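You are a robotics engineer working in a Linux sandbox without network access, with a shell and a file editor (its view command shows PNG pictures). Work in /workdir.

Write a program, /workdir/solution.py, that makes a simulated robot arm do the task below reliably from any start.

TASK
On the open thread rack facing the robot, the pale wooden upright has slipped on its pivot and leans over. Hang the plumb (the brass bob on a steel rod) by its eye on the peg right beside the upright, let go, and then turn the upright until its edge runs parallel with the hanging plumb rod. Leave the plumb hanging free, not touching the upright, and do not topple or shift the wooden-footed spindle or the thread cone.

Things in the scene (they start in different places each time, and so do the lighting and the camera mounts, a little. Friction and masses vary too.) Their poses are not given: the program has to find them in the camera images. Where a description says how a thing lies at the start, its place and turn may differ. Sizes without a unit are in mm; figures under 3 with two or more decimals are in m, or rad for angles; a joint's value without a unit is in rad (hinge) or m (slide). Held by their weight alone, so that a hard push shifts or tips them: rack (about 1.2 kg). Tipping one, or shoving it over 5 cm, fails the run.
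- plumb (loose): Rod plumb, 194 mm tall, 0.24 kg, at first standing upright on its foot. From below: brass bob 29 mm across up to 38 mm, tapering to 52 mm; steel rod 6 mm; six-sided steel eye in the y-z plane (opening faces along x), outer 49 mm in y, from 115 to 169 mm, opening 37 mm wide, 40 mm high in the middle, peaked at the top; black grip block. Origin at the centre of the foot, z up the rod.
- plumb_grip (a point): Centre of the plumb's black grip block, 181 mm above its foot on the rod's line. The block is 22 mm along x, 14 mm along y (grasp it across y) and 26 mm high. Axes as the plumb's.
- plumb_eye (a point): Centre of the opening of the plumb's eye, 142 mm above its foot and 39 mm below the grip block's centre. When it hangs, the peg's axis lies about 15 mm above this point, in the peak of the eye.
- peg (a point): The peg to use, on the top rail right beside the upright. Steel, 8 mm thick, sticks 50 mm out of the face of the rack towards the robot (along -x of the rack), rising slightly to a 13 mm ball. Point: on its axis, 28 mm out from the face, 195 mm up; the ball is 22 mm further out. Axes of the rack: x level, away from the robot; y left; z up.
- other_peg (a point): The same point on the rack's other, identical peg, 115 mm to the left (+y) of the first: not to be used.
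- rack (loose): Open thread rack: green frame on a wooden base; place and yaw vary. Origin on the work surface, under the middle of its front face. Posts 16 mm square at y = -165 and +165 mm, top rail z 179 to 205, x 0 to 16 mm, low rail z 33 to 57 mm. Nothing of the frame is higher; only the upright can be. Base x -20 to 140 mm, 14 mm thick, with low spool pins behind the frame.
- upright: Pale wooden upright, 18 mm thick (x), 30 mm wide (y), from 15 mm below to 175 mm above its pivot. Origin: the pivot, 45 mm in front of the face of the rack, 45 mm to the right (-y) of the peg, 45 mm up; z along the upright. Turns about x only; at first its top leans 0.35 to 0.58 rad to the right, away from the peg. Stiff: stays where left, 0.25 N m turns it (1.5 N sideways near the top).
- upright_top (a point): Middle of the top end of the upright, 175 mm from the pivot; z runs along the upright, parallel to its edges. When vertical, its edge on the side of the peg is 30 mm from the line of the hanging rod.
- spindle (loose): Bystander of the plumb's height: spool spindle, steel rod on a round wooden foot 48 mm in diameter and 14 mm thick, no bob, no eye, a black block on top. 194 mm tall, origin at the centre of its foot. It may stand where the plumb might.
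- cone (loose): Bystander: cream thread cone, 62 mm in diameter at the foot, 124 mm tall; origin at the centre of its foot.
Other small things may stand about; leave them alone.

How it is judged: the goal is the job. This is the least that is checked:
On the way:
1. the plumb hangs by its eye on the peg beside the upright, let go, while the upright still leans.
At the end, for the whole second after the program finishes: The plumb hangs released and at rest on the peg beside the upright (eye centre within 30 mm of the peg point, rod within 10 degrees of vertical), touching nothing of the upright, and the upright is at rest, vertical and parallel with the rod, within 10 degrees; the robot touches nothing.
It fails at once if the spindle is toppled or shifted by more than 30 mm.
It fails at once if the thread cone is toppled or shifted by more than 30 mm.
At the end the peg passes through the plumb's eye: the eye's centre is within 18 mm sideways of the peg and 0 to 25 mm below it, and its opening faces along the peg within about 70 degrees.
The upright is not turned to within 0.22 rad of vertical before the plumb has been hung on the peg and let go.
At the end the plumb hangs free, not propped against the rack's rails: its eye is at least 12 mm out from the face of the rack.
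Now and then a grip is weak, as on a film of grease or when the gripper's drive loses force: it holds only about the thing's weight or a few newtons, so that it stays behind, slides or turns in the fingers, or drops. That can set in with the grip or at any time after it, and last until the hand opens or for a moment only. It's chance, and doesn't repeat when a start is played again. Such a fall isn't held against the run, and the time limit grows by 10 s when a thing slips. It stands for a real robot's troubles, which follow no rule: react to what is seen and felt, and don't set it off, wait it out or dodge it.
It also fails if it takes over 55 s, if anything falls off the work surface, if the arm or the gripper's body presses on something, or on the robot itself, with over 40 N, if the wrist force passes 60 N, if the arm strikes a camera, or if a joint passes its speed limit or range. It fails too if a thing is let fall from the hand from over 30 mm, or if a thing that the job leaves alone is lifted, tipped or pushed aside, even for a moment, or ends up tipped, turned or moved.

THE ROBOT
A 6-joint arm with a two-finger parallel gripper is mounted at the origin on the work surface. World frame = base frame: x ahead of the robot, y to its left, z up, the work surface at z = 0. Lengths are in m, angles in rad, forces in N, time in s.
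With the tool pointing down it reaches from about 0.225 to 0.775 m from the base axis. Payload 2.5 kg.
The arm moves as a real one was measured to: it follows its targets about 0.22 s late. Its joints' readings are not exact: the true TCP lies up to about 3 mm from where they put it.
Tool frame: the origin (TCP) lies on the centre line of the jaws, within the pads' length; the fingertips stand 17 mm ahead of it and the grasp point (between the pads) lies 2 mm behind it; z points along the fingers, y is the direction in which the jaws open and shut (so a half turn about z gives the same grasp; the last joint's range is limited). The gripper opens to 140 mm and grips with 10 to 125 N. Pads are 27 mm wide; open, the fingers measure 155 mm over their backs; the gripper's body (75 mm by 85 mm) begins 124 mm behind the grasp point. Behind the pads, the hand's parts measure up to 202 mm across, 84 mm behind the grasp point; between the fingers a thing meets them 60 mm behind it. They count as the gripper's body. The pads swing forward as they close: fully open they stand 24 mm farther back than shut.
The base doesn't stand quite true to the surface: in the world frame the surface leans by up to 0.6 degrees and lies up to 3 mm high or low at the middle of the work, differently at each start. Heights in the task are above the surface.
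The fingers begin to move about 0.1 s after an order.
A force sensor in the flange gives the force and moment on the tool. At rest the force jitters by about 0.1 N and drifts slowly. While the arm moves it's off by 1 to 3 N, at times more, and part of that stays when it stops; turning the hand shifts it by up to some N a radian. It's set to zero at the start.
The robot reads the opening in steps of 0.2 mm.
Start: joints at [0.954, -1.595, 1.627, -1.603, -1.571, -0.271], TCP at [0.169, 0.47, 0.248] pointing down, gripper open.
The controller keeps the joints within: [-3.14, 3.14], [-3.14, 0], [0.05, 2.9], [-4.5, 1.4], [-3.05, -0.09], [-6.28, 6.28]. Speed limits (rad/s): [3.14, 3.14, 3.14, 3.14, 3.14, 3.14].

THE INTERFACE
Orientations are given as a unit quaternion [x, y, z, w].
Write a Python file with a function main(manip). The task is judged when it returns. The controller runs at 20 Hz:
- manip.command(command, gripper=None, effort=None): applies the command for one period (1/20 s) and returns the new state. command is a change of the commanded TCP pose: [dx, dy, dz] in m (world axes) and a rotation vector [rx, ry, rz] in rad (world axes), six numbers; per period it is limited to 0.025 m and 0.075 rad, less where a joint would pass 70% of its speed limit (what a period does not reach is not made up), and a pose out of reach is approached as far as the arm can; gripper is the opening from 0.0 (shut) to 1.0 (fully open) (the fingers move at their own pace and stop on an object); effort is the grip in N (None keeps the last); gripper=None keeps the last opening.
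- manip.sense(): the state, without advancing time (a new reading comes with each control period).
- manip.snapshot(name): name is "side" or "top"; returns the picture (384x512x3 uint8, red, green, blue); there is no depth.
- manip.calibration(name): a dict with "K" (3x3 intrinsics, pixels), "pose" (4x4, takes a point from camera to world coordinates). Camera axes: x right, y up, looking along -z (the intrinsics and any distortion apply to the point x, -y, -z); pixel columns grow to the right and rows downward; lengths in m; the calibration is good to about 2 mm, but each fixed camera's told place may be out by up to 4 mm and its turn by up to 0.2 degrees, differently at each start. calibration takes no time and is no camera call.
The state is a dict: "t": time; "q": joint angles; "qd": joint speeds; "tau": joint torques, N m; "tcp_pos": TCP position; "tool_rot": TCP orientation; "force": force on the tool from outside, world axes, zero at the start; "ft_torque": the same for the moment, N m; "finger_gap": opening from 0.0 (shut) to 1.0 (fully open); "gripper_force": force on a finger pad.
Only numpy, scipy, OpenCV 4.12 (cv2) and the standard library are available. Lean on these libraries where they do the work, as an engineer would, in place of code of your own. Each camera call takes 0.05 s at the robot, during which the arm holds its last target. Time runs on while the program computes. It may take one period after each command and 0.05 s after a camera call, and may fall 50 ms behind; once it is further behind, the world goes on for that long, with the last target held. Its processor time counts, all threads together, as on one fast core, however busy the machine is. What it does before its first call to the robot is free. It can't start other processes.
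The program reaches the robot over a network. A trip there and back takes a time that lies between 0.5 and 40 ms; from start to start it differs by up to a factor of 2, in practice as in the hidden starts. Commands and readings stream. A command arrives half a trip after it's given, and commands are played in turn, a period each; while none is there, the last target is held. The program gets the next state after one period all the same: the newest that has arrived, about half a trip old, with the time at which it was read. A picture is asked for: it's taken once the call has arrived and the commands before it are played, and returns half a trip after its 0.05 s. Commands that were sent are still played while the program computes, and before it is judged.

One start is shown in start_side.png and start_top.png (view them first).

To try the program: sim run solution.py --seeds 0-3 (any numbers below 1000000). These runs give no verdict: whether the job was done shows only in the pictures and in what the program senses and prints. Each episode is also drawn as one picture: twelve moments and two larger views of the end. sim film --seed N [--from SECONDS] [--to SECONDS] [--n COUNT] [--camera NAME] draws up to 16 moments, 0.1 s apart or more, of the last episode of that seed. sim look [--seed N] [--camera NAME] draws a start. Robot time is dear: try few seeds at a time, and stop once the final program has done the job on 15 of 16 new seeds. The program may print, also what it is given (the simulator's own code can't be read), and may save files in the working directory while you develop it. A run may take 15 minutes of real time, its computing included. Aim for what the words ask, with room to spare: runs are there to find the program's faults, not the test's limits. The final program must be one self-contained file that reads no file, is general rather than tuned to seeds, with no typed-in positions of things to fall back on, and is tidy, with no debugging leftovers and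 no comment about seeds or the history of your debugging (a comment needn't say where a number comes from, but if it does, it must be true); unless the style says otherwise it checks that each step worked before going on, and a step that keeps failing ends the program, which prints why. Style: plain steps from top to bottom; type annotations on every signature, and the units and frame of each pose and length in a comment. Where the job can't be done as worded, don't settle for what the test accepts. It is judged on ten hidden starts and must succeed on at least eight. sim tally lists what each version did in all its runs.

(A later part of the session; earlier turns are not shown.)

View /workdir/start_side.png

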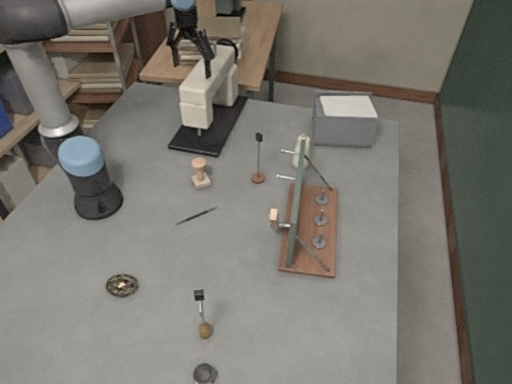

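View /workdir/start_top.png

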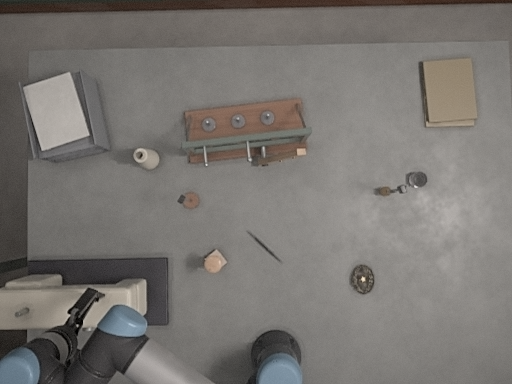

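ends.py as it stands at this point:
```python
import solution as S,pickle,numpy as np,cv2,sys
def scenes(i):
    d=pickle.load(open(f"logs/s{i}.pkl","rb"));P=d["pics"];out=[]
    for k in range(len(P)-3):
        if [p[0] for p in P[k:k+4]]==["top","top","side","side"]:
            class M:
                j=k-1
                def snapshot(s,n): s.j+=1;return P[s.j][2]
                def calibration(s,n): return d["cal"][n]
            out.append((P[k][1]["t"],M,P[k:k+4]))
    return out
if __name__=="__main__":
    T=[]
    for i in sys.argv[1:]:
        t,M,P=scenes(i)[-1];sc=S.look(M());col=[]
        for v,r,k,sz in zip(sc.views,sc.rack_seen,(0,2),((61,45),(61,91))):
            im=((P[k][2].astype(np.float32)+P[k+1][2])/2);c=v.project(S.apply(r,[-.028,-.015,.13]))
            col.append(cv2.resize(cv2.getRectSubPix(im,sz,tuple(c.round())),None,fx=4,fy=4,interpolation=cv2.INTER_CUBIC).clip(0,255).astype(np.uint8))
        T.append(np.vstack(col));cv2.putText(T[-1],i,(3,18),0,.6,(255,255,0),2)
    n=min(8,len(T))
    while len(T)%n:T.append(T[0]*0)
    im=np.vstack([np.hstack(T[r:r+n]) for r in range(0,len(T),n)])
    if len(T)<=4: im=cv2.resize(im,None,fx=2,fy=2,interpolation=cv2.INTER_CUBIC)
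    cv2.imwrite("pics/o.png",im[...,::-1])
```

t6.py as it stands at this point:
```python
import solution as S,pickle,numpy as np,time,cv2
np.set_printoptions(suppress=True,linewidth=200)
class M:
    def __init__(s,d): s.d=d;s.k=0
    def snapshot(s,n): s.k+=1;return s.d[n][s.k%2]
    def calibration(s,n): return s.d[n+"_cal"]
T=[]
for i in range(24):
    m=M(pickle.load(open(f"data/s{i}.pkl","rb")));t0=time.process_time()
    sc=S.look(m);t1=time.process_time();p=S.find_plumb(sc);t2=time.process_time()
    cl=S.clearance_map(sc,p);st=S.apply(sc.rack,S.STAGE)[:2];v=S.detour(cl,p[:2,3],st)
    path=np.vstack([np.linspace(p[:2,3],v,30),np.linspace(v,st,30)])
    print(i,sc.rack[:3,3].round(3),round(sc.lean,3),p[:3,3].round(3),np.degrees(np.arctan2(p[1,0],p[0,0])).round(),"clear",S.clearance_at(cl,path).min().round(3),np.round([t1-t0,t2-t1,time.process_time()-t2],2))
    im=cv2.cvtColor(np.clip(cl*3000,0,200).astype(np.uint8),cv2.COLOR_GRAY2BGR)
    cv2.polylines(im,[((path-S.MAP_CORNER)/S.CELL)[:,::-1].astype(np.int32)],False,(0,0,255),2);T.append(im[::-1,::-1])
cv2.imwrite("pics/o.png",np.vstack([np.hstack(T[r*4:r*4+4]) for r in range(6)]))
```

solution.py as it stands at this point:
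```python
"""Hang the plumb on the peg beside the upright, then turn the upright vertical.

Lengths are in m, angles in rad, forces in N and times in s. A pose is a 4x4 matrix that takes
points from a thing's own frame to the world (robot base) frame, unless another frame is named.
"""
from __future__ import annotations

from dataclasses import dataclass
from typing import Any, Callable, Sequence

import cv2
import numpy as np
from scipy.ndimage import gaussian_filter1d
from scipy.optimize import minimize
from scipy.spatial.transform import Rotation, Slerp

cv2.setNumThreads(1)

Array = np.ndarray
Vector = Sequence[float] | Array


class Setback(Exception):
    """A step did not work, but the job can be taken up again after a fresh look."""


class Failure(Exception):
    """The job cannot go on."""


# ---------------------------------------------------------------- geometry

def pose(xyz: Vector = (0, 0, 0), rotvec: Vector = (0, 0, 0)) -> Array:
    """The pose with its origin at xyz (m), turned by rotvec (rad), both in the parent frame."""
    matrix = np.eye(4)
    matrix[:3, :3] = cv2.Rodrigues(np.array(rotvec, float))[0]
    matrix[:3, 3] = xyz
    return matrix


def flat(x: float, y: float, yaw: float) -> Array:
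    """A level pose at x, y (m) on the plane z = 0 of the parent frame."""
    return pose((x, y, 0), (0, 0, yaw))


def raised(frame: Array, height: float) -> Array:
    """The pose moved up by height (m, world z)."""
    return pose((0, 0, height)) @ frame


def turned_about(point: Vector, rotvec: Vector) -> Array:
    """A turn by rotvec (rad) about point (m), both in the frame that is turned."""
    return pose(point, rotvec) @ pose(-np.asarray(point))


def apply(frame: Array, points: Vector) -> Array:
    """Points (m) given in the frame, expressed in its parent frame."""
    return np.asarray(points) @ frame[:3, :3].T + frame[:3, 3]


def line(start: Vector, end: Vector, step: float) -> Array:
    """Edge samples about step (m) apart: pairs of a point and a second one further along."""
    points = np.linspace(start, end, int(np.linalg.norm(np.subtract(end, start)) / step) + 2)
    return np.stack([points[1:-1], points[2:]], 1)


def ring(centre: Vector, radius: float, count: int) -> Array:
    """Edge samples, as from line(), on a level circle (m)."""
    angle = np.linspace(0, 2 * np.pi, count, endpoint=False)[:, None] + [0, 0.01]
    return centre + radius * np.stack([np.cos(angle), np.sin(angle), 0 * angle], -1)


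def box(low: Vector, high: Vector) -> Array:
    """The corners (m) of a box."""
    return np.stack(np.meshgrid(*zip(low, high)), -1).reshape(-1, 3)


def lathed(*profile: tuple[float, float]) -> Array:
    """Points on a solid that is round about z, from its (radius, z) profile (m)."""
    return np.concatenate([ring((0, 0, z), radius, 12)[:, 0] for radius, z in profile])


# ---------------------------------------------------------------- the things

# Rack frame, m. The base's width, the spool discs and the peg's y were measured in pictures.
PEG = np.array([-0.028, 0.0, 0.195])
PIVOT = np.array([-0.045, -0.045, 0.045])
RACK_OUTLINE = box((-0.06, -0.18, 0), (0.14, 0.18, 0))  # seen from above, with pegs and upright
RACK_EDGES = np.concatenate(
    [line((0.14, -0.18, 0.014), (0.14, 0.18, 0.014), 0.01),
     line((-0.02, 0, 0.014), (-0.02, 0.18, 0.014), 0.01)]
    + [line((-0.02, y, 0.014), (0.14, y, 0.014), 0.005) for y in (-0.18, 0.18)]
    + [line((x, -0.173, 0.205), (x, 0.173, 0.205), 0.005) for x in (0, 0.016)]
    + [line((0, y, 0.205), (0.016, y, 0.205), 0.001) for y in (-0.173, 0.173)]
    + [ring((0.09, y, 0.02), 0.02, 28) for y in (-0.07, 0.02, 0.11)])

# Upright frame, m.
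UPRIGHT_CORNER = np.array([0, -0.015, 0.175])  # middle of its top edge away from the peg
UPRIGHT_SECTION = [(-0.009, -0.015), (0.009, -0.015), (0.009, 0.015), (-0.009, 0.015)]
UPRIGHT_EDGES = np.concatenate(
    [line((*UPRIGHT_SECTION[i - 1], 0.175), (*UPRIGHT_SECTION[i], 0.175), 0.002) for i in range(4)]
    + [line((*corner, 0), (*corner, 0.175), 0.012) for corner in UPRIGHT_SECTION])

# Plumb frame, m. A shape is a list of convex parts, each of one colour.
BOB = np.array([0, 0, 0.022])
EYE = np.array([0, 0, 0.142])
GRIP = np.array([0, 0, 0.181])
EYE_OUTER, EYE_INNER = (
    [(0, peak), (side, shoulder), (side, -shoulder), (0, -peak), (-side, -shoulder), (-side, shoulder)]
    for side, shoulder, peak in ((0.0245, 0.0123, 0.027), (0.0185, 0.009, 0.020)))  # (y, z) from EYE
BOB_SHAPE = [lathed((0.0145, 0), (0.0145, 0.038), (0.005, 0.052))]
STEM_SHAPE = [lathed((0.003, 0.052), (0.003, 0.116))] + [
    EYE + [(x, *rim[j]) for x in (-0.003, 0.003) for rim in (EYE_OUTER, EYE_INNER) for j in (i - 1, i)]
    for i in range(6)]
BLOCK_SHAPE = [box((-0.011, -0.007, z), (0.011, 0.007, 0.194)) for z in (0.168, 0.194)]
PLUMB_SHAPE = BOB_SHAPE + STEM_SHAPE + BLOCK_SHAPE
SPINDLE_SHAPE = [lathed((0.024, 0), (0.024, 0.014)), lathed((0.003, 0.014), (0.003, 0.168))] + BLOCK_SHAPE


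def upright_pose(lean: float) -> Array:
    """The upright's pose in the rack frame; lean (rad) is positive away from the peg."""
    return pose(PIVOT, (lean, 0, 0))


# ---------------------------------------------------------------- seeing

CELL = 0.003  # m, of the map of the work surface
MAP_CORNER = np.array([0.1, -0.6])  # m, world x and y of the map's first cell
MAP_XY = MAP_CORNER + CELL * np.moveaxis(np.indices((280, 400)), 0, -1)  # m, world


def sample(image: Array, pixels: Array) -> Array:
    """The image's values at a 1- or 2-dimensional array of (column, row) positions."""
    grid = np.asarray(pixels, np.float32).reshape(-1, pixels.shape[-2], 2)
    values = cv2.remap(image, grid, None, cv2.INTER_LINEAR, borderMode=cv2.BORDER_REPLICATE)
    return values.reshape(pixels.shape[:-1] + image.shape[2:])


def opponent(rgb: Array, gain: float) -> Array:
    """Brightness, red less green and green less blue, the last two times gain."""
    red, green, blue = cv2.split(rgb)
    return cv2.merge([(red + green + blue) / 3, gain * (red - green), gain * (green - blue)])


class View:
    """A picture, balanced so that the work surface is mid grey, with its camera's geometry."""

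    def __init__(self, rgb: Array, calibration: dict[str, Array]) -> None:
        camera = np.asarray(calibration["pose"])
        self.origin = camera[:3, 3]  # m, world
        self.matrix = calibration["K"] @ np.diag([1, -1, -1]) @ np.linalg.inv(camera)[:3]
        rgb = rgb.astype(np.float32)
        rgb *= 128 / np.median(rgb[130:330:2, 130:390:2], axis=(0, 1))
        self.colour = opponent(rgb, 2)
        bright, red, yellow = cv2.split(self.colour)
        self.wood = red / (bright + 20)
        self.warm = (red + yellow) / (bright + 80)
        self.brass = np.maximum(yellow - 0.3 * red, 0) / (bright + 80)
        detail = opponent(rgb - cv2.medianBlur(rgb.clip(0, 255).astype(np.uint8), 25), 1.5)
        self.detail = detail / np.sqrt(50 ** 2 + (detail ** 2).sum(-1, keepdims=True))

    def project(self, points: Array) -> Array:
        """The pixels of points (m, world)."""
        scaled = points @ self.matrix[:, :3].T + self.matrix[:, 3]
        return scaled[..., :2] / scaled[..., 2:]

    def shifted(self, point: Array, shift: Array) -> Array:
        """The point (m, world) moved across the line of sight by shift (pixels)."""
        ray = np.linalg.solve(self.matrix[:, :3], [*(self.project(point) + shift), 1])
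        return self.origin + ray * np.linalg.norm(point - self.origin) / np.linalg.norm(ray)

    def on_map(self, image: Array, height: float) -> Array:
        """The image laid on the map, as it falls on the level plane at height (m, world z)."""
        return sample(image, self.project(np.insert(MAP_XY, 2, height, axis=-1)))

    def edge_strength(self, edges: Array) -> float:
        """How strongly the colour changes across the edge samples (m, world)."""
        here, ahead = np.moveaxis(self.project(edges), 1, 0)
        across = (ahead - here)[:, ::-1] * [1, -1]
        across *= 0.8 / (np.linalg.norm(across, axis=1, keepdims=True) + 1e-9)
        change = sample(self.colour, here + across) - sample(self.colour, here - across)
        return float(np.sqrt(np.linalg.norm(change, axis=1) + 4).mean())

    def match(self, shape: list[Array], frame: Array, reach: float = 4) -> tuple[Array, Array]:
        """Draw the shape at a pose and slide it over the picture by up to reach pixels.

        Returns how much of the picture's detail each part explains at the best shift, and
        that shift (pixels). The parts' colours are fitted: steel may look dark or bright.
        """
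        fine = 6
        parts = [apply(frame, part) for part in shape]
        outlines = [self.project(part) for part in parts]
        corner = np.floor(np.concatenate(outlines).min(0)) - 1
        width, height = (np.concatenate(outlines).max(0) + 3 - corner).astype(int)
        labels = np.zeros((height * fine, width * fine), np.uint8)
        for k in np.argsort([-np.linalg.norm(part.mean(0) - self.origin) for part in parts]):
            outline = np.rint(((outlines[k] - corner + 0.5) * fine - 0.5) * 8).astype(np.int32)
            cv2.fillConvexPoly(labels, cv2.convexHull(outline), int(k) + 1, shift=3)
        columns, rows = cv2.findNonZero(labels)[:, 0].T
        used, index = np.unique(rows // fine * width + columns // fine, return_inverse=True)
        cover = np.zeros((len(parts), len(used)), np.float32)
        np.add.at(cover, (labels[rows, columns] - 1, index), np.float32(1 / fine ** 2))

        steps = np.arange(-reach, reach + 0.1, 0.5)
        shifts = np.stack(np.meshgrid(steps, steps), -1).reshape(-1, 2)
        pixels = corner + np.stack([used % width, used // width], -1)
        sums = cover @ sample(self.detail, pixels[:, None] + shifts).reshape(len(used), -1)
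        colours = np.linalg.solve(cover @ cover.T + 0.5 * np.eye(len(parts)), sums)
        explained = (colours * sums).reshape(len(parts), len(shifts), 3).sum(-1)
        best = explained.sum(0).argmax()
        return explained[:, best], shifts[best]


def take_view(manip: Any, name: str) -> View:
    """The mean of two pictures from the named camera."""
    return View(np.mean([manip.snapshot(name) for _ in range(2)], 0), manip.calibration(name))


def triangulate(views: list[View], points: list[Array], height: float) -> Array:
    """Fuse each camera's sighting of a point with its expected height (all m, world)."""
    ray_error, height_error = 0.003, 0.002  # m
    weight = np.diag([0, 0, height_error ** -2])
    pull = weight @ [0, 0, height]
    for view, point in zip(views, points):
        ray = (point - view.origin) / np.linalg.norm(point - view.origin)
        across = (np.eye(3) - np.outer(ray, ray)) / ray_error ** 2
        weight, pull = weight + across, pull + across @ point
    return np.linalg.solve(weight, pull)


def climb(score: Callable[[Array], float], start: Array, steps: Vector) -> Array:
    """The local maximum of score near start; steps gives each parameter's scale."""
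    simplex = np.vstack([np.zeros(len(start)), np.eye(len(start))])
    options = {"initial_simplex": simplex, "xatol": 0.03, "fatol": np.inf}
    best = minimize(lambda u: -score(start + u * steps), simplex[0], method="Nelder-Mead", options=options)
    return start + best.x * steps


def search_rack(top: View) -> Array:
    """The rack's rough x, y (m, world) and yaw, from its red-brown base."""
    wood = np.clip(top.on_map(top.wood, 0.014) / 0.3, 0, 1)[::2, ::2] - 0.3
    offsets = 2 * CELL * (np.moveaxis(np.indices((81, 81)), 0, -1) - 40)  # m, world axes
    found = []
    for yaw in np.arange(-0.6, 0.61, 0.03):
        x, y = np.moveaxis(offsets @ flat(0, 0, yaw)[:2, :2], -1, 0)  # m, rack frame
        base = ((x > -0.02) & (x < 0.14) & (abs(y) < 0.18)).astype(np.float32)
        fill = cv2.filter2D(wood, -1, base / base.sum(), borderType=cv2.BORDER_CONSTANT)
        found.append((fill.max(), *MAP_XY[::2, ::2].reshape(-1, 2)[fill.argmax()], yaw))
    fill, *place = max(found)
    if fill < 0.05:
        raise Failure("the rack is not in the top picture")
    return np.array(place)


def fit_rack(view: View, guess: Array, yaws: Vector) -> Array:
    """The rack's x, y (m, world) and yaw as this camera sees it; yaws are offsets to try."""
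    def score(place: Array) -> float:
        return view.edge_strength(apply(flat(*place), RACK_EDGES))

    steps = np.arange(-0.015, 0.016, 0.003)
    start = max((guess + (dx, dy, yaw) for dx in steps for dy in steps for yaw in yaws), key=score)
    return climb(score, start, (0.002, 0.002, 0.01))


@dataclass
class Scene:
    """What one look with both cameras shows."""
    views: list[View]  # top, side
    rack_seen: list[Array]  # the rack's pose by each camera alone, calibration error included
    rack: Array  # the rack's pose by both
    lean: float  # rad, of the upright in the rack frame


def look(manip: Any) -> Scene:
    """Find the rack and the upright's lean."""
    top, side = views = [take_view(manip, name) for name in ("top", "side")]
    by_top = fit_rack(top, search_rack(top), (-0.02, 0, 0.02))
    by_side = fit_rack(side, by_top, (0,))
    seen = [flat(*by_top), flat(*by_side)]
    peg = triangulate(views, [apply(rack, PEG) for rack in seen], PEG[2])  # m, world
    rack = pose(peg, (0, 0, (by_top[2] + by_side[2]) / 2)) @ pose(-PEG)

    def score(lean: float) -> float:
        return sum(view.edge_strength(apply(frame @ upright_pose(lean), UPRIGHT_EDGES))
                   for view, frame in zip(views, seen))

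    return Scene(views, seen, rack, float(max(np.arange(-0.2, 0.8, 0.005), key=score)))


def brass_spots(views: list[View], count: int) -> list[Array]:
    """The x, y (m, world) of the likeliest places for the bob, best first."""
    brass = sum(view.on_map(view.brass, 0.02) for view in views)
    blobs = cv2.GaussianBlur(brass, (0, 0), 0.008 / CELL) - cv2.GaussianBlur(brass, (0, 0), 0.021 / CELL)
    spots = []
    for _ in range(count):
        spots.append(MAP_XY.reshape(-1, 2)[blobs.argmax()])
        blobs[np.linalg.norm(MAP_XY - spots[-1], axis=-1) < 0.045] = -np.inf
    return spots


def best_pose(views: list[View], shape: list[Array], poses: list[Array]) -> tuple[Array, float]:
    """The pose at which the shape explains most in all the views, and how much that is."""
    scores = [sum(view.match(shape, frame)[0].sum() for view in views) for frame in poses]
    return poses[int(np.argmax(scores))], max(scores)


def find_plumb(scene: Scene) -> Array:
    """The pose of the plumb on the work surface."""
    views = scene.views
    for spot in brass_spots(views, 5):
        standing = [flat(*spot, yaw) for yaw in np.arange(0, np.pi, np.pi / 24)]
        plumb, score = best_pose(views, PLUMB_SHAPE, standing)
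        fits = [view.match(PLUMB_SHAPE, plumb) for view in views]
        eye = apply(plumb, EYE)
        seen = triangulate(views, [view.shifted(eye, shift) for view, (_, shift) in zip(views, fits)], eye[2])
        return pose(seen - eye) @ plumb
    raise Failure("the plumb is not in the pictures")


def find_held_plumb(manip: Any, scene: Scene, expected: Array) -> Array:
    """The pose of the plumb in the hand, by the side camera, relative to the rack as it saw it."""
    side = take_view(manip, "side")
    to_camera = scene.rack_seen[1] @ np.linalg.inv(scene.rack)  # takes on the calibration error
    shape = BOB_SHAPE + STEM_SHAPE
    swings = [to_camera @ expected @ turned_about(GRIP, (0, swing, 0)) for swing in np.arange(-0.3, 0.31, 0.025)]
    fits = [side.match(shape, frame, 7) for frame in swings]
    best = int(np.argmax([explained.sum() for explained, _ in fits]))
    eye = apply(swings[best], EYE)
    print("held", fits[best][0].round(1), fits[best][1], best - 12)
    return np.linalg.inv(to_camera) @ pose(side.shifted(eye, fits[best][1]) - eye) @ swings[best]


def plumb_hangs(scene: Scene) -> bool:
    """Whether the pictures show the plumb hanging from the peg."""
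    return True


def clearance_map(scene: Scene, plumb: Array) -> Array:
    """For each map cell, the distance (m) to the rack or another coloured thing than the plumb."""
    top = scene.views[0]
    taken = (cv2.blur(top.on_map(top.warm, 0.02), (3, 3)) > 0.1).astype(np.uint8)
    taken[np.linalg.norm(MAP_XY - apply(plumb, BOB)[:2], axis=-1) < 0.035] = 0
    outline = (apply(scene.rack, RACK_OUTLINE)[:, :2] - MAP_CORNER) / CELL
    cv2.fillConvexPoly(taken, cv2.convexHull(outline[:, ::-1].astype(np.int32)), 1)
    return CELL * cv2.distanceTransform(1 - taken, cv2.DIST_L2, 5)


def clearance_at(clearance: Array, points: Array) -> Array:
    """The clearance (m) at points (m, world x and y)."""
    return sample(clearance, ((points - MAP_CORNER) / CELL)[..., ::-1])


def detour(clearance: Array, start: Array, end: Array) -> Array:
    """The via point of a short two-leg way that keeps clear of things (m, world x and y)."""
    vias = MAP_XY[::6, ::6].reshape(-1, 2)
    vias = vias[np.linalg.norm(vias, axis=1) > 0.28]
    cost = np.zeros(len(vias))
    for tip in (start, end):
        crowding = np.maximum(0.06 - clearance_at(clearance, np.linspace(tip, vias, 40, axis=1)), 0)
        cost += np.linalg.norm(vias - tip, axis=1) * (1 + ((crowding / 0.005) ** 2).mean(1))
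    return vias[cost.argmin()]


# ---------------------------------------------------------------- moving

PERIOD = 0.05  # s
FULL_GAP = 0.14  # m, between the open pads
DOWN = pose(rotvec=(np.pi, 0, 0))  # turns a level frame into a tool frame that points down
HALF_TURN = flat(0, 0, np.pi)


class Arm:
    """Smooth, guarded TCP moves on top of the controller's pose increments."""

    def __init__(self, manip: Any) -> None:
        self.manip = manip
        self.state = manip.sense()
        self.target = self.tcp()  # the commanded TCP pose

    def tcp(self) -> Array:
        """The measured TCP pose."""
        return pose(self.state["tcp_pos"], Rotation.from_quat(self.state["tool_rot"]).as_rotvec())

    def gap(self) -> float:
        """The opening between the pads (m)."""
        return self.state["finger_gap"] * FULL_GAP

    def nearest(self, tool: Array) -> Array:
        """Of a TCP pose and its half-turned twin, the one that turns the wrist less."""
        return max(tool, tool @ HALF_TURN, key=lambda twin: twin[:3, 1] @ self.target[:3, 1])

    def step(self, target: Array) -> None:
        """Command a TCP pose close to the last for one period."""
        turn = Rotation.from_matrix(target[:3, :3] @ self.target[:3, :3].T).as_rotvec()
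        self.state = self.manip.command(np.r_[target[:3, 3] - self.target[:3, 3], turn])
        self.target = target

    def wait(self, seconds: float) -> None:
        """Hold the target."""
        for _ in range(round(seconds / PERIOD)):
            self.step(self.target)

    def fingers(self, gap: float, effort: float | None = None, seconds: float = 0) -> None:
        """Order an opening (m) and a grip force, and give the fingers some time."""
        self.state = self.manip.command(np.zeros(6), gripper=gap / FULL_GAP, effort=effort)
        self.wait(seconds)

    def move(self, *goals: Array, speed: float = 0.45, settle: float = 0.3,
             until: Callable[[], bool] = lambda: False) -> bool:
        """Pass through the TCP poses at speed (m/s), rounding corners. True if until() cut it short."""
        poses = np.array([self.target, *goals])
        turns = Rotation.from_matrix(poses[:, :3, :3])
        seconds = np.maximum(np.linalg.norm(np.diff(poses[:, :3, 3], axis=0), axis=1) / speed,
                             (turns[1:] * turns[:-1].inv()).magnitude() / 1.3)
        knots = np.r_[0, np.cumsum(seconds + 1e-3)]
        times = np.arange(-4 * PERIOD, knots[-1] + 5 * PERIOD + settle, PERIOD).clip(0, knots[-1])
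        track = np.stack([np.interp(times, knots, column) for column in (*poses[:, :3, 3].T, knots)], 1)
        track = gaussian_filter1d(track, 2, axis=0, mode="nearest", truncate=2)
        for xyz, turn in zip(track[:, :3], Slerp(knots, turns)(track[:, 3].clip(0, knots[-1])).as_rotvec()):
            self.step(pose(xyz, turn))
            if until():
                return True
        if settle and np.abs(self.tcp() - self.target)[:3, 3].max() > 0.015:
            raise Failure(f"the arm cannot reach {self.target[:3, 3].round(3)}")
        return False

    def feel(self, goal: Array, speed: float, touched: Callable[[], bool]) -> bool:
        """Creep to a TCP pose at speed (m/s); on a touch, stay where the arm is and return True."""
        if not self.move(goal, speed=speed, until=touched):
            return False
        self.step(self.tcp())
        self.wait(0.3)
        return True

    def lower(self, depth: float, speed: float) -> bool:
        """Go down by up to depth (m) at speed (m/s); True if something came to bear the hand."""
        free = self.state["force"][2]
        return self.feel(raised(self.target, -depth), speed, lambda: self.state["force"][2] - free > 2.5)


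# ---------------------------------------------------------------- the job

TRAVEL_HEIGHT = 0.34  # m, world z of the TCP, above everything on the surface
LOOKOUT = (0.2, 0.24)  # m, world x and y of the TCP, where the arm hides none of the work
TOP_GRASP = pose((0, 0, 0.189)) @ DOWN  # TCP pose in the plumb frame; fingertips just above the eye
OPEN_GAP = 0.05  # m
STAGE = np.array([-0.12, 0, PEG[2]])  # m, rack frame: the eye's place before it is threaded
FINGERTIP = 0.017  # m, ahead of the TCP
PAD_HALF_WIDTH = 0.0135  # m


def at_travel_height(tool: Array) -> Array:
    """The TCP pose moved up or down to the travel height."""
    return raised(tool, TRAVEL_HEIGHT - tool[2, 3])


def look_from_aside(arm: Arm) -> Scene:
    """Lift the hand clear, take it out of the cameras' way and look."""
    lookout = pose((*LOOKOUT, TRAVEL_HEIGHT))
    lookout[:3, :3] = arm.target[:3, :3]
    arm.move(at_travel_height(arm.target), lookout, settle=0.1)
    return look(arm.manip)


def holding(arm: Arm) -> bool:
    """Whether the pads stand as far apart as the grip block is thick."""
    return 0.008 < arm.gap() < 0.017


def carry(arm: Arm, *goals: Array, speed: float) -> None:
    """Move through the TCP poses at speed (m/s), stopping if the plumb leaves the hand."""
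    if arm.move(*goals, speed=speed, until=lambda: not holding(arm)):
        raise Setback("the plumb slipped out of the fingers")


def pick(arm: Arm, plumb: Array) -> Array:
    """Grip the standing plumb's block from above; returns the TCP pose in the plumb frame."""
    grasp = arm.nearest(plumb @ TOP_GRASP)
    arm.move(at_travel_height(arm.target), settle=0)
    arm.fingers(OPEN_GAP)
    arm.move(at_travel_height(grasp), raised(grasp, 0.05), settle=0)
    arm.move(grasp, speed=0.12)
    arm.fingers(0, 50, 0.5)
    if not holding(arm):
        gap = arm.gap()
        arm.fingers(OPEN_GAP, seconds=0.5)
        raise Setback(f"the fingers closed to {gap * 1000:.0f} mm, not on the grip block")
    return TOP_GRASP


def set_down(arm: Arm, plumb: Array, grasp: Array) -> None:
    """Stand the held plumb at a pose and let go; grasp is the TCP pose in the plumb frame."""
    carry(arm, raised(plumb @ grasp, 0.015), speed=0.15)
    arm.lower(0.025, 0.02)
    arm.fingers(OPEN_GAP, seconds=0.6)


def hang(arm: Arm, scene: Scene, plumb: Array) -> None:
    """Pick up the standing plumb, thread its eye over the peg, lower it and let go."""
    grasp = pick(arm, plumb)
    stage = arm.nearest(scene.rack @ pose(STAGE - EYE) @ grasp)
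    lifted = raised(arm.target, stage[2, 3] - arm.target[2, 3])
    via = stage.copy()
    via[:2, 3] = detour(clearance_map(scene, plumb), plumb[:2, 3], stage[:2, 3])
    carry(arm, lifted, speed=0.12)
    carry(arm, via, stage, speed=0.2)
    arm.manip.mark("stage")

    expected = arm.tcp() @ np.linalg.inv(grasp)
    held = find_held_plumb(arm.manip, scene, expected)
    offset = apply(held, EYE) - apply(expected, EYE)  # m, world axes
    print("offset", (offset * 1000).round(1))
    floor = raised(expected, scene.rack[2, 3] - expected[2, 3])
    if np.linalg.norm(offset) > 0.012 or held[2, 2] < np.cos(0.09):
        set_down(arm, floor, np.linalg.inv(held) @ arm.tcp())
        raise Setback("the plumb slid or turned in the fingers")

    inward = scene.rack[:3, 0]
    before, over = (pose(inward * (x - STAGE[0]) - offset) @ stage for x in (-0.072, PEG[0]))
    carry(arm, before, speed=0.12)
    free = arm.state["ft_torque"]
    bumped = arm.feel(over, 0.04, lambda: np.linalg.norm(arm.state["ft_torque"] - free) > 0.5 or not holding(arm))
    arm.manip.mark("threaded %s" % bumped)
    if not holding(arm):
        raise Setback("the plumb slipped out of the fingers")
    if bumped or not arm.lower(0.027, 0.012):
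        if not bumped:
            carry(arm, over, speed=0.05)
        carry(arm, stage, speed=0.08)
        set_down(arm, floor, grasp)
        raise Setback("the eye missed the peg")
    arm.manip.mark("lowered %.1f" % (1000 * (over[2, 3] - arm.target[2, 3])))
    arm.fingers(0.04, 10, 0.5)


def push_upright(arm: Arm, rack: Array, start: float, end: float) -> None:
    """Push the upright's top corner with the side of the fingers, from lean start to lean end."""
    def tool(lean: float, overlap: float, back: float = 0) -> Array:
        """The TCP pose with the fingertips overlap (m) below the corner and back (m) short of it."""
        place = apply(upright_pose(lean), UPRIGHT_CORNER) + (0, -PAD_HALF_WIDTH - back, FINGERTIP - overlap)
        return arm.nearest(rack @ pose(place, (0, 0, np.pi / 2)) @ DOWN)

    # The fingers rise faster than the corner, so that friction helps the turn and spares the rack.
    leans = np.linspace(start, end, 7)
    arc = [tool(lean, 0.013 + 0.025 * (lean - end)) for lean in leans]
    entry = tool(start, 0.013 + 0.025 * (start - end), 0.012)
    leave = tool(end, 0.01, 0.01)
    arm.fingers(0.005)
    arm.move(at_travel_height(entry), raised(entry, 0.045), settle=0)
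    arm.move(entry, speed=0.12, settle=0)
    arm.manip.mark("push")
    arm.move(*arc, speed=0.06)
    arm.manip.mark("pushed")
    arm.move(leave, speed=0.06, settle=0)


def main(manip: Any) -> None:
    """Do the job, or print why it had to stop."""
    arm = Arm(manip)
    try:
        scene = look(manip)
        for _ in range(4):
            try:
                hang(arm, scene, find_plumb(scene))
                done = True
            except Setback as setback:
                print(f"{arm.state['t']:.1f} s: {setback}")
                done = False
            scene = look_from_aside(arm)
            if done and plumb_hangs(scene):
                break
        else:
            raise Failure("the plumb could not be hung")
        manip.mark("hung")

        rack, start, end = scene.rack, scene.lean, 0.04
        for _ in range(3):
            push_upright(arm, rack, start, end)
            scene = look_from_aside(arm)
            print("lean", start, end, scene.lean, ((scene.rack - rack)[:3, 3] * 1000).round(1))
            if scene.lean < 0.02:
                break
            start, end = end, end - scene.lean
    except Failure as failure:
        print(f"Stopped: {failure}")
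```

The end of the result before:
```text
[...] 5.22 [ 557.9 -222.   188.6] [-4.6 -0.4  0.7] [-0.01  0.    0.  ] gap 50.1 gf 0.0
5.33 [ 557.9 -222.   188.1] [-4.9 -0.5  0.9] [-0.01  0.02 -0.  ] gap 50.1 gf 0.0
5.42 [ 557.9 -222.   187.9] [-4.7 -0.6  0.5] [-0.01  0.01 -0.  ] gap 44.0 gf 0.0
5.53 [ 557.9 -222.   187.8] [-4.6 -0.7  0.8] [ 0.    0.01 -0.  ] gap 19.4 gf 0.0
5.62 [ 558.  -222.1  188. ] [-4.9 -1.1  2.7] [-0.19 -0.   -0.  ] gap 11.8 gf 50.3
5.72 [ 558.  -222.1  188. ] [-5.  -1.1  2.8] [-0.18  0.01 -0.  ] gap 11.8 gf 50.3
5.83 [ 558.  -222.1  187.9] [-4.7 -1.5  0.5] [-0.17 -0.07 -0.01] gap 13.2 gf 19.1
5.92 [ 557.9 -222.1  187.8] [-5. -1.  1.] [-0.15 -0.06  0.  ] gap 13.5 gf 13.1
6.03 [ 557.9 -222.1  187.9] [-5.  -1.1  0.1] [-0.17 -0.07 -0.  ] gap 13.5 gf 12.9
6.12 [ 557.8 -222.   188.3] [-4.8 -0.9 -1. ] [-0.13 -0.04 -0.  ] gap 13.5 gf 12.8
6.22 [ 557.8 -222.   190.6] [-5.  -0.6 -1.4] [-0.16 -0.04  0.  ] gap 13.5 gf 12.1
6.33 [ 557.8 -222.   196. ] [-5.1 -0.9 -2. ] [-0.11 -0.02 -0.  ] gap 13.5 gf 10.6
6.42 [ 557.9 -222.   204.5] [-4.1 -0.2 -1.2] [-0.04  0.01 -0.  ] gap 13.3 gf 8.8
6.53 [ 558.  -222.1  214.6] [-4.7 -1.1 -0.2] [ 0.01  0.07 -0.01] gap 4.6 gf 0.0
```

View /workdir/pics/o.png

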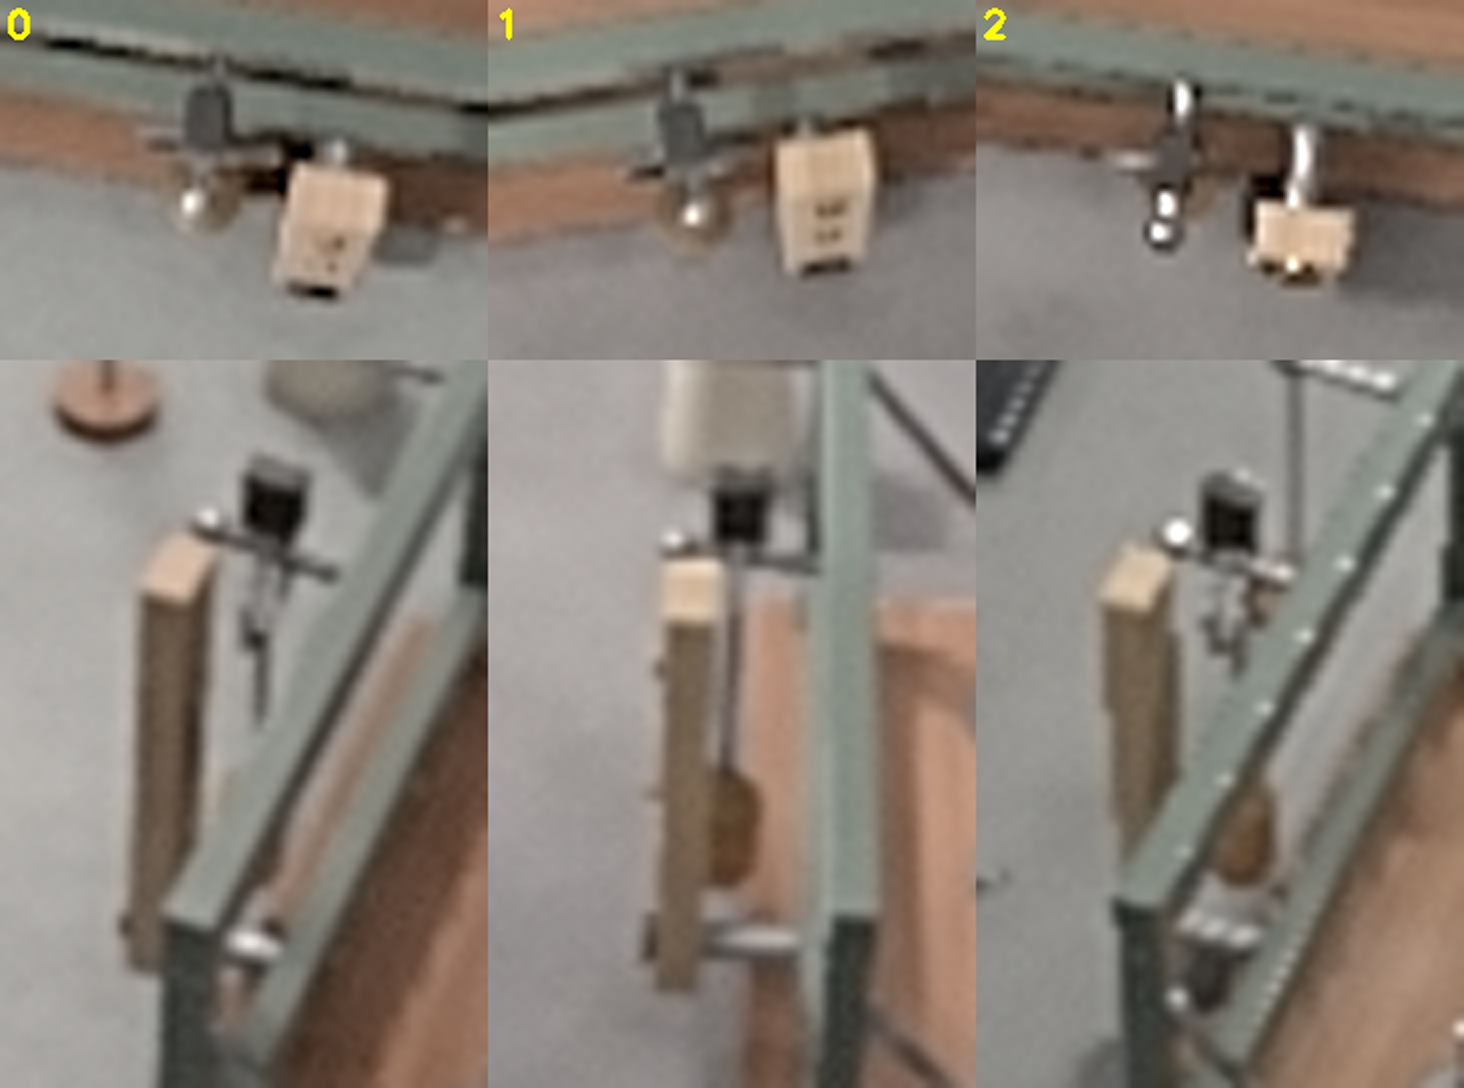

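```bash
cd /workdir; cat > t7.py <<'E'
from ends import *
np.set_printoptions(suppress=True,linewidth=200)
f=lambda r:np.r_[r[:2,3]*1000,np.arctan2(r[1,0],r[0,0])*1000].round(1)
for i in sys.argv[1:]:
    for t,M,P in scenes(i):
        sc=S.look(M());print(i,"%.1f"%t,[f(r) for r in sc.rack_seen],[round(v.edge_strength(S.apply(r,S.RACK_EDGES)),2) for v,r in zip(sc.views,sc.rack_seen)],round(sc.lean,3))
E
python3 t7.py 0 1 2
```

```text
0 0.1 [array([ 635.4,   13.8, -147.9]), array([ 633. ,   12.7, -138.6])] [5.32, 5.43] 0.435
0 15.7 [array([ 635.7,   15.1, -148.5]), array([ 632.9,   12.7, -138.7])] [5.15, 5.34] 0.44
0 23.9 [array([ 638.3,   20.1, -166.7]), array([ 635.9,   18. , -157.5])] [5.18, 5.37] 0.03
0 30.7 [array([ 638.4,   19.9, -165.9]), array([ 636. ,   17.9, -157.4])] [5.19, 5.37] 0.0
1 0.1 [array([644.6,  79.1, 130.6]), array([653.3,  67.4, 131. ])] [5.27, 5.35] 0.405
1 8.7 [array([644. ,  78.6, 134.3]), array([653.3,  67.4, 131.1])] [5.11, 5.16] 0.405
1 24.9 [array([644.8,  78. , 140.3]), array([653.4,  67.3, 131.6])] [5.07, 5.17] 0.405
1 33.0 [array([644.4,  78.8, 137.7]), array([653.3,  67.3, 131.9])] [5.05, 5.16] 0.03
1 39.8 [array([644.8,  78. , 140.2]), array([653.3,  67.4, 131.7])] [5.05, 5.14] -0.005
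2 0.1 [array([ 506.9,   71. , -117.7]), array([ 509.6,   72.4, -117. ])] [5.42, 5.83] 0.385
2 17.6 [array([ 506.9,   72.1, -117.4]), array([ 509.8,   72.3, -116.1])] [5.58, 5.9] 0.385
2 25.4 [array([ 507.1,   72. , -116.8]), array([ 509.6,   72.6, -118.1])] [5.59, 5.99] 0.04
2 31.7 [array([ 507.1,   72. , -116.4]), array([ 509.6,   72.4, -117.3])] [5.58, 5.98] 0.005
```

```bash
cd /workdir; python3 - <<'E'
s=open("solution.py").read()
def rep(a,b):
    global s
    assert s.count(a)==1,a
    s=s.replace(a,b)
def between(a,b,new):
    global s
    i=s.index(a);j=s.index(b,i);s=s[:i]+new+s[j:]
between('class View:','    def project(','''def yellowness(rgb: Array) -> Array:
    """How much like brass each pixel is."""
    bright, red, yellow = cv2.split(opponent(rgb, 2))
    return np.maximum(yellow - 0.3 * red, 0) / (bright + 80)


def without_small_things(rgb: Array) -> Array:
    """The image with everything narrower than a dozen pixels wiped out."""
    return cv2.medianBlur(rgb.clip(0, 255).astype(np.uint8), 25)


class View:
    """A picture, balanced so that the work surface is mid grey, with its camera's geometry.

    Given a backdrop, an earlier picture without the plumb, only what differs from it is detail.
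    """

    def __init__(self, rgb: Array, calibration: dict[str, Array], backdrop: Array | None) -> None:
        camera = np.asarray(calibration["pose"])
        self.origin = camera[:3, 3]  # m, world
        self.matrix = calibration["K"] @ np.diag([1, -1, -1]) @ np.linalg.inv(camera)[:3]
        self.rgb = (rgb * 128 / np.median(rgb[130:330:2, 130:390:2], axis=(0, 1))).astype(np.float32)
        self.colour = opponent(self.rgb, 2)
        self.brass = yellowness(self.rgb)
        news = self.rgb
        if backdrop is not None:
            self.brass -= yellowness(backdrop)
            news = self.rgb - backdrop + 128
        detail = opponent(news - without_small_things(news), 1.5)
        self.detail = detail / np.sqrt(50 ** 2 + (detail ** 2).sum(-1, keepdims=True))

    def without(self, points: Array) -> Array:
        """The picture with the thing that spans the points (m, world) painted out."""
        mask = np.zeros(self.rgb.shape[:2], np.uint8)
        cv2.fillConvexPoly(mask, cv2.convexHull(self.project(points).round().astype(np.int32)), 1)
        mask = cv2.dilate(mask, np.ones((9, 9), np.uint8))
        return np.where(mask[..., None], without_small_things(self.rgb), self.rgb)

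''')
between('def take_view(','def triangulate','''class Cameras:
    """The two fixed cameras."""
    NAMES = ("top", "side")

    def __init__(self, manip: Any) -> None:
        self.manip = manip
        self.backdrops: dict[str, Array] = {}

    def view(self, name: str) -> View:
        """The mean of two fresh pictures."""
        rgb = np.mean([self.manip.snapshot(name) for _ in range(2)], 0)
        return View(rgb, self.manip.calibration(name), self.backdrops.get(name))

    def remember(self, views: list[View], plumb: Array) -> None:
        """Keep the views, with the plumb at that pose painted out, as backdrops for later ones."""
        points = apply(plumb, np.concatenate(PLUMB_SHAPE))
        self.backdrops = {name: view.without(points) for name, view in zip(self.NAMES, views)}


''')
rep('''    wood = np.clip(top.on_map(top.wood, 0.014) / 0.3, 0, 1)[::2, ::2] - 0.3
''','''    bright, red, _ = cv2.split(top.on_map(top.colour, 0.014)[::2, ::2])
    wood = np.clip(red / (bright + 20) / 0.3, 0, 1) - 0.3
''')
rep('''    taken = (cv2.blur(top.on_map(top.warm, 0.02), (3, 3)) > 0.1).astype(np.uint8)
''','''    bright, red, yellow = cv2.split(cv2.blur(top.on_map(top.colour, 0.02), (3, 3)))
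    taken = ((red + yellow) / (bright + 80) > 0.1).astype(np.uint8)
''')
rep('def look(manip: Any)','def look(cameras: Cameras)')
rep('[take_view(manip, name) for name in ("top", "side")]','[cameras.view(name) for name in cameras.NAMES]')
between('def brass_spots(','def clearance_map','''def brass_spots(views: list[View], count: int) -> list[tuple[Array, float]]:
    """The x, y (m, world) and strength of the most bob-like brass spots, best first."""
    brass = sum(view.on_map(view.brass, 0.02) for view in views)
    blobs = cv2.GaussianBlur(brass, (0, 0), 0.008 / CELL) - cv2.GaussianBlur(brass, (0, 0), 0.021 / CELL)
    spots = []
    for _ in range(count):
        spot = MAP_XY.reshape(-1, 2)[blobs.argmax()]
        spots.append((spot, float(blobs.max())))
        blobs[np.linalg.norm(MAP_XY - spot, axis=-1) < 0.045] = -np.inf
    return spots


def explained(views: list[View], shape: list[Array], frame: Array) -> float:
    """How much of the views' detail the shape explains at about that pose."""
    return float(sum(view.match(shape, frame)[0].sum() for view in views))


def best_standing(views: list[View], spot: Array) -> Array:
    """The pose that fits best for a plumb standing at about x, y (m, world)."""
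    poses = [flat(*spot, yaw) for yaw in np.arange(0, np.pi, np.pi / 24)]
    return max(poses, key=lambda frame: explained(views, PLUMB_SHAPE, frame))


def pinned_down(views: list[View], plumb: Array) -> tuple[Array, float]:
    """The plumb's pose moved to where the views show it, and how clearly bob and block both show."""
    fits = [view.match(PLUMB_SHAPE, plumb) for view in views]
    eye = apply(plumb, EYE)  # m, world
    seen = triangulate(views, [view.shifted(eye, shift) for view, (_, shift) in zip(views, fits)], eye[2])
    ends = np.maximum([(parts[0], parts[-2:].sum()) for parts, _ in fits], 0)
    return pose(seen - eye) @ plumb, float(ends.prod() ** (1 / ends.size))


def find_plumb(views: list[View]) -> Array:
    """The pose of the standing plumb, told from the spindle and other look-alikes."""
    found = []
    for spot, brass in brass_spots(views, 4):
        plumb = best_standing(views, spot)
        if explained(views, PLUMB_SHAPE, plumb) > explained(views, SPINDLE_SHAPE, plumb):
            plumb, clarity = pinned_down(views, plumb)
            found.append((brass * clarity, plumb))
    print("find", [round(f[0], 2) for f in found])
    if not found:
        raise Failure("the plumb is not in the pictures")
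    return max(found, key=lambda candidate: candidate[0])[1]


def find_plumb_again(views: list[View]) -> Array:
    """The pose of the plumb after a setback."""
    spot, brass = brass_spots(views, 1)[0]
    plumb, clarity = pinned_down(views, best_standing(views, spot))
    print("again", spot, brass, clarity)
    if clarity < 12:
        raise Failure("fallen")
    return plumb


def find_held_plumb(cameras: Cameras, scene: Scene, expected: Array) -> Array:
    """The pose of the plumb in the hand, by the side camera, relative to the rack as it saw it."""
    side = cameras.view("side")
    to_camera = scene.rack_seen[1] @ np.linalg.inv(scene.rack)  # takes on the calibration error
    shape = BOB_SHAPE + STEM_SHAPE
    swings = [to_camera @ expected @ turned_about(GRIP, (0, swing, 0)) for swing in np.arange(-0.3, 0.31, 0.025)]
    fits = [side.match(shape, frame, 7) for frame in swings]
    best = int(np.argmax([parts.sum() for parts, _ in fits]))
    eye = apply(swings[best], EYE)
    print("held", fits[best][0].round(1), fits[best][1], best - 12)
    return np.linalg.inv(to_camera) @ pose(side.shifted(eye, fits[best][1]) - eye) @ swings[best]


def plumb_hangs(scene: Scene) -> bool:
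    """Whether both cameras show the grip block where it stands when the plumb hangs on the peg."""
    hanging = pose(PEG - EYE - (0, 0, 0.015))  # rack frame
    fits = [view.match(BLOCK_SHAPE, rack @ hanging) for view, rack in zip(scene.views, scene.rack_seen)]
    print("hangs", [(round(float(p.sum()), 1), sh.tolist()) for p, sh in fits])
    return min(parts.sum() for parts, _ in fits) > 6


''')
between('    def move(self','    def feel(','''    def glide(self, goals: Sequence[Array], speed: float, until: Callable[[], bool]) -> bool:
        """Command a way through TCP poses at speed (m/s), corners rounded. True if until() cut it short."""
        poses = np.array([self.target, *goals])
        turns = Rotation.from_matrix(poses[:, :3, :3])
        places = poses[:, :3, 3]
        lengths = np.linalg.norm(np.diff(places, axis=0), axis=1)
        angles = (turns[1:] * turns[:-1].inv()).magnitude()
        # The last joint makes up for the base's swing as well; the controller drops what is too fast.
        way = np.linspace(places[:-1], places[1:], 11)
        swings = 10 * np.abs(np.diff(np.arctan2(way[..., 1], way[..., 0]), axis=0)).max(0)
        seconds = np.max([lengths / speed, angles / 1.3, (angles + swings) / 1.8], axis=0)
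        knots = np.r_[0, np.cumsum(seconds + 1e-3)]
        times = np.arange(-4 * PERIOD, knots[-1] + 5 * PERIOD, PERIOD).clip(0, knots[-1])
        track = np.stack([np.interp(times, knots, column) for column in (*places.T, knots)], 1)
        track = gaussian_filter1d(track, 2, axis=0, mode="nearest", truncate=2)
        for xyz, turn in zip(track[:, :3], Slerp(knots, turns)(track[:, 3].clip(0, knots[-1])).as_rotvec()):
            self.step(pose(xyz, turn))
            if until():
                return True
        return False

    def move(self, *goals: Array, speed: float = 0.45, until: Callable[[], bool] = lambda: False) -> bool:
        """Glide through the TCP poses, come to rest, and check that the arm is at the last."""
        for _ in range(3):
            if self.glide(goals, speed, until):
                return True
            for _ in range(round(1 / PERIOD)):
                self.step(self.target)
                if until():
                    return True
                miss = np.linalg.inv(self.target) @ self.tcp()  # tool frame
                if np.linalg.norm(miss[:3, 3]) < 0.0015 and np.abs(miss[:3, :3] - np.eye(3)).max() < 0.01:
                    return False
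            print("RESYNC", miss[:3, 3])
            goals, self.target = goals[-1:], self.tcp()
        raise Failure(f"the arm cannot reach {goals[0][:3, 3].round(3)}")

''')
between('def look_from_aside','def holding','''def look_from_aside(arm: Arm, cameras: Cameras) -> Scene:
    """Lift the hand clear, take it out of the cameras' way and look."""
    lookout = pose((*LOOKOUT, TRAVEL_HEIGHT))
    lookout[:3, :3] = arm.target[:3, :3]
    arm.move(at_travel_height(arm.target), lookout)
    return look(cameras)


''')
rep('''    arm.move(at_travel_height(arm.target), settle=0)
    arm.fingers(OPEN_GAP)
    arm.move(at_travel_height(grasp), raised(grasp, 0.05), settle=0)
''','''    arm.fingers(OPEN_GAP)
    arm.move(at_travel_height(grasp), raised(grasp, 0.05))
''')
rep('def hang(arm: Arm, scene','def hang(arm: Arm, cameras: Cameras, scene')
rep('find_held_plumb(arm.manip,','find_held_plumb(cameras,')
rep('''raised(entry, 0.045), settle=0)
    arm.move(entry, speed=0.12, settle=0)''','''raised(entry, 0.045))
    arm.move(entry, speed=0.12)''')
rep('arm.move(leave, speed=0.06, settle=0)','arm.move(leave, speed=0.06)')
between('    arm = Arm(manip)\n    try','        manip.mark("hung")','''    arm, cameras = Arm(manip), Cameras(manip)
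    try:
        scene = look(cameras)
        plumb = find_plumb(scene.views)
        cameras.remember(scene.views, plumb)
        arm.move(at_travel_height(arm.target))
        for _ in range(4):
            try:
                hang(arm, cameras, scene, plumb)
            except Setback as setback:
                print(f"{arm.state['t']:.1f} s: {setback}")
            scene = look_from_aside(arm, cameras)
            if plumb_hangs(scene):
                break
            plumb = find_plumb_again(scene.views)
        else:
            raise Failure("the plumb could not be hung")
''')
rep('''scene = look_from_aside(arm)
''','''scene = look_from_aside(arm, cameras)
            plumb_hangs(scene)
''')
open("solution.py","w").write(s)
E
sed -i 's/S.look(M())/S.look(S.Cameras(M()))/' ends.py t7.py; sed -i 's/S.look(m)/S.look(S.Cameras(m))/; s/find_plumb(sc)/find_plumb(sc.views)/' t6.py
OPENBLAS_NUM_THREADS=1 python3 t6.py | paste - - 
cat > t8.py <<'E'
from ends import *
np.set_printoptions(suppress=True,linewidth=200)
for i in sys.argv[1:]:
    bd={}
    for k,(t,M,P) in enumerate(scenes(i)):
        c=S.Cameras(M());c.backdrops=bd;sc=S.look(c);print(i,"%.1f"%t,end=" ")
        if k==0: c.remember(sc.views,S.find_plumb(sc.views));bd=c.backdrops
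        elif not S.plumb_hangs(sc): print(S.find_plumb_again(sc.views).round(3))
E
OPENBLAS_NUM_THREADS=1 python3 t8.py 0 1 2
```

```text
find [4.31, 0.8]	0 [ 0.634  0.014 -0.   ] 0.44 [ 0.42  -0.086  0.   ] 23.0 clear 0.058 [1.61 2.27 0.05]
find [5.37, 0.26, 1.58, 0.68]	1 [ 0.649  0.076 -0.002] 0.405 [ 0.558 -0.222 -0.001] 23.0 clear 0.058 [1.37 2.29 0.04]
find [8.38, 0.3]	2 [0.508 0.072 0.   ] 0.385 [ 0.484 -0.323 -0.   ] 0.0 clear 0.059 [1.31 2.36 0.05]
find [6.68]	3 [ 0.672 -0.099 -0.   ] 0.42 [ 0.551 -0.253 -0.   ] 158.0 clear 0.058 [1.46 2.39 0.06]
find [7.35]	4 [ 0.71  -0.033 -0.001] 0.48 [ 0.462 -0.236 -0.001] 158.0 clear 0.058 [1.42 2.3  0.05]
find [7.84, 0.22]	5 [0.689 0.118 0.   ] 0.36 [0.465 0.317 0.001] 60.0 clear 0.059 [1.34 2.4  0.05]
find [5.99, 0.14]	6 [ 0.674 -0.1    0.   ] 0.445 [0.534 0.263 0.001] 23.0 clear 0.059 [1.52 2.31 0.04]
find [5.91]	7 [0.593 0.038 0.   ] 0.57 [ 0.451 -0.143  0.   ] 75.0 clear 0.058 [1.38 2.21 0.04]
find [4.15]	8 [ 0.601 -0.023 -0.   ] 0.49 [ 0.439  0.257 -0.   ] 158.0 clear 0.059 [1.47 2.14 0.04]
find [5.67, 0.65]	9 [ 0.703 -0.118  0.   ] 0.515 [0.557 0.323 0.   ] 37.0 clear 0.058 [1.27 2.16 0.05]
find [2.99, 0.61, 0.21]	10 [ 0.626 -0.066  0.   ] 0.555 [ 0.445 -0.242  0.001] 120.0 clear 0.058 [1.26 2.26 0.05]
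find [3.54]	11 [ 0.653 -0.088 -0.001] 0.47 [ 0.448  0.21  -0.   ] 90.0 clear 0.058 [1.36 2.25 0.05]
find [8.23]	12 [ 0.61   0.115 -0.   ] 0.39 [ 0.567 -0.17  -0.   ] 112.0 clear 0.057 [1.47 2.29 0.05]
find [5.63, 0.01]	13 [ 0.627  0.15  -0.   ] 0.46 [ 0.525 -0.082  0.   ] 0.0 clear 0.058 [1.4  2.19 0.04]
find [5.28, 0.03]	14 [ 0.686 -0.094 -0.001] 0.41 [ 0.488  0.133 -0.001] 53.0 clear 0.058 [1.43 2.36 0.05]
find [4.43, 0.04]	15 [ 0.613 -0.028 -0.001] 0.565 [ 0.511  0.281 -0.   ] 120.0 clear 0.058 [1.4  2.34 0.05]
find [10.1, 0.08, 0.26]	16 [ 0.484  0.045 -0.   ] 0.4 [ 0.4   -0.173 -0.   ] 53.0 clear 0.044 [1.48 2.26 0.05]
find [5.6, 0.29, 0.05]	17 [ 0.713 -0.016 -0.001] 0.39 [ 0.504  0.209 -0.001] 75.0 clear 0.059 [1.42 2.22 0.05]
find [3.32, 0.59]	18 [0.603 0.037 0.   ] 0.49 [0.379 0.217 0.   ] 23.0 clear 0.059 [1.36 2.14 0.04]
find [4.51]	19 [ 0.693  0.012 -0.   ] 0.555 [ 0.503  0.269 -0.   ] 172.0 clear 0.057 [1.36 2.25 0.05]
find [3.03, 0.08]	20 [ 0.49  -0.036 -0.   ] 0.365 [ 0.488  0.23  -0.   ] 23.0 clear 0.051 [1.41 2.09 0.05]
find [4.49, 0.78]	21 [ 0.625 -0.003 -0.001] 0.415 [ 0.395  0.276 -0.001] 82.0 clear 0.059 [1.4  2.28 0.05]
find [6.42]	22 [ 0.651 -0.015  0.   ] 0.55 [0.421 0.361 0.   ] 37.0 clear 0.058 [1.38 2.21 0.05]
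find [9.89]	23 [ 0.656  0.096 -0.   ] 0.515 [ 0.531 -0.301  0.   ] 30.0 clear 0.058 [1.43 2.31 0.05]
0 0.1 find [4.32, 0.92]
0 15.7 hangs [(14.7, [1.0, -1.0]), (59.7, [0.0, 1.0])]
0 23.9 hangs [(15.0, [4.0, 4.0]), (64.6, [0.0, 2.0])]
0 30.7 hangs [(15.2, [4.0, 4.0]), (64.8, [0.0, 2.0])]
1 0.1 find [5.31, 0.22, 1.6, 0.7]
1 8.7 hangs [(5.5, [1.0, 4.0]), (1.6, [4.0, 0.0])]
again [ 0.556 -0.219] 0.14966370165348053 34.21233980595882
[[ 0.924 -0.383  0.     0.556]
 [ 0.383  0.924  0.    -0.219]
 [ 0.     0.     1.    -0.001]
 [ 0.     0.     0.     1.   ]]
1 24.9 hangs [(14.1, [1.0, 3.0]), (43.6, [0.0, 1.0])]
1 33.0 hangs [(14.2, [3.0, 4.0]), (42.7, [0.0, 1.0])]
1 39.8 hangs [(14.9, [3.0, 4.0]), (42.7, [0.0, 1.0])]
2 0.1 find [8.4, 0.3]
2 17.6 hangs [(13.5, [2.0, 0.0]), (52.4, [0.0, 1.0])]
2 25.4 hangs [(14.9, [2.0, -1.0]), (50.9, [0.0, 2.0])]
2 31.7 hangs [(14.9, [2.0, 0.0]), (51.4, [0.0, 2.0])]
```

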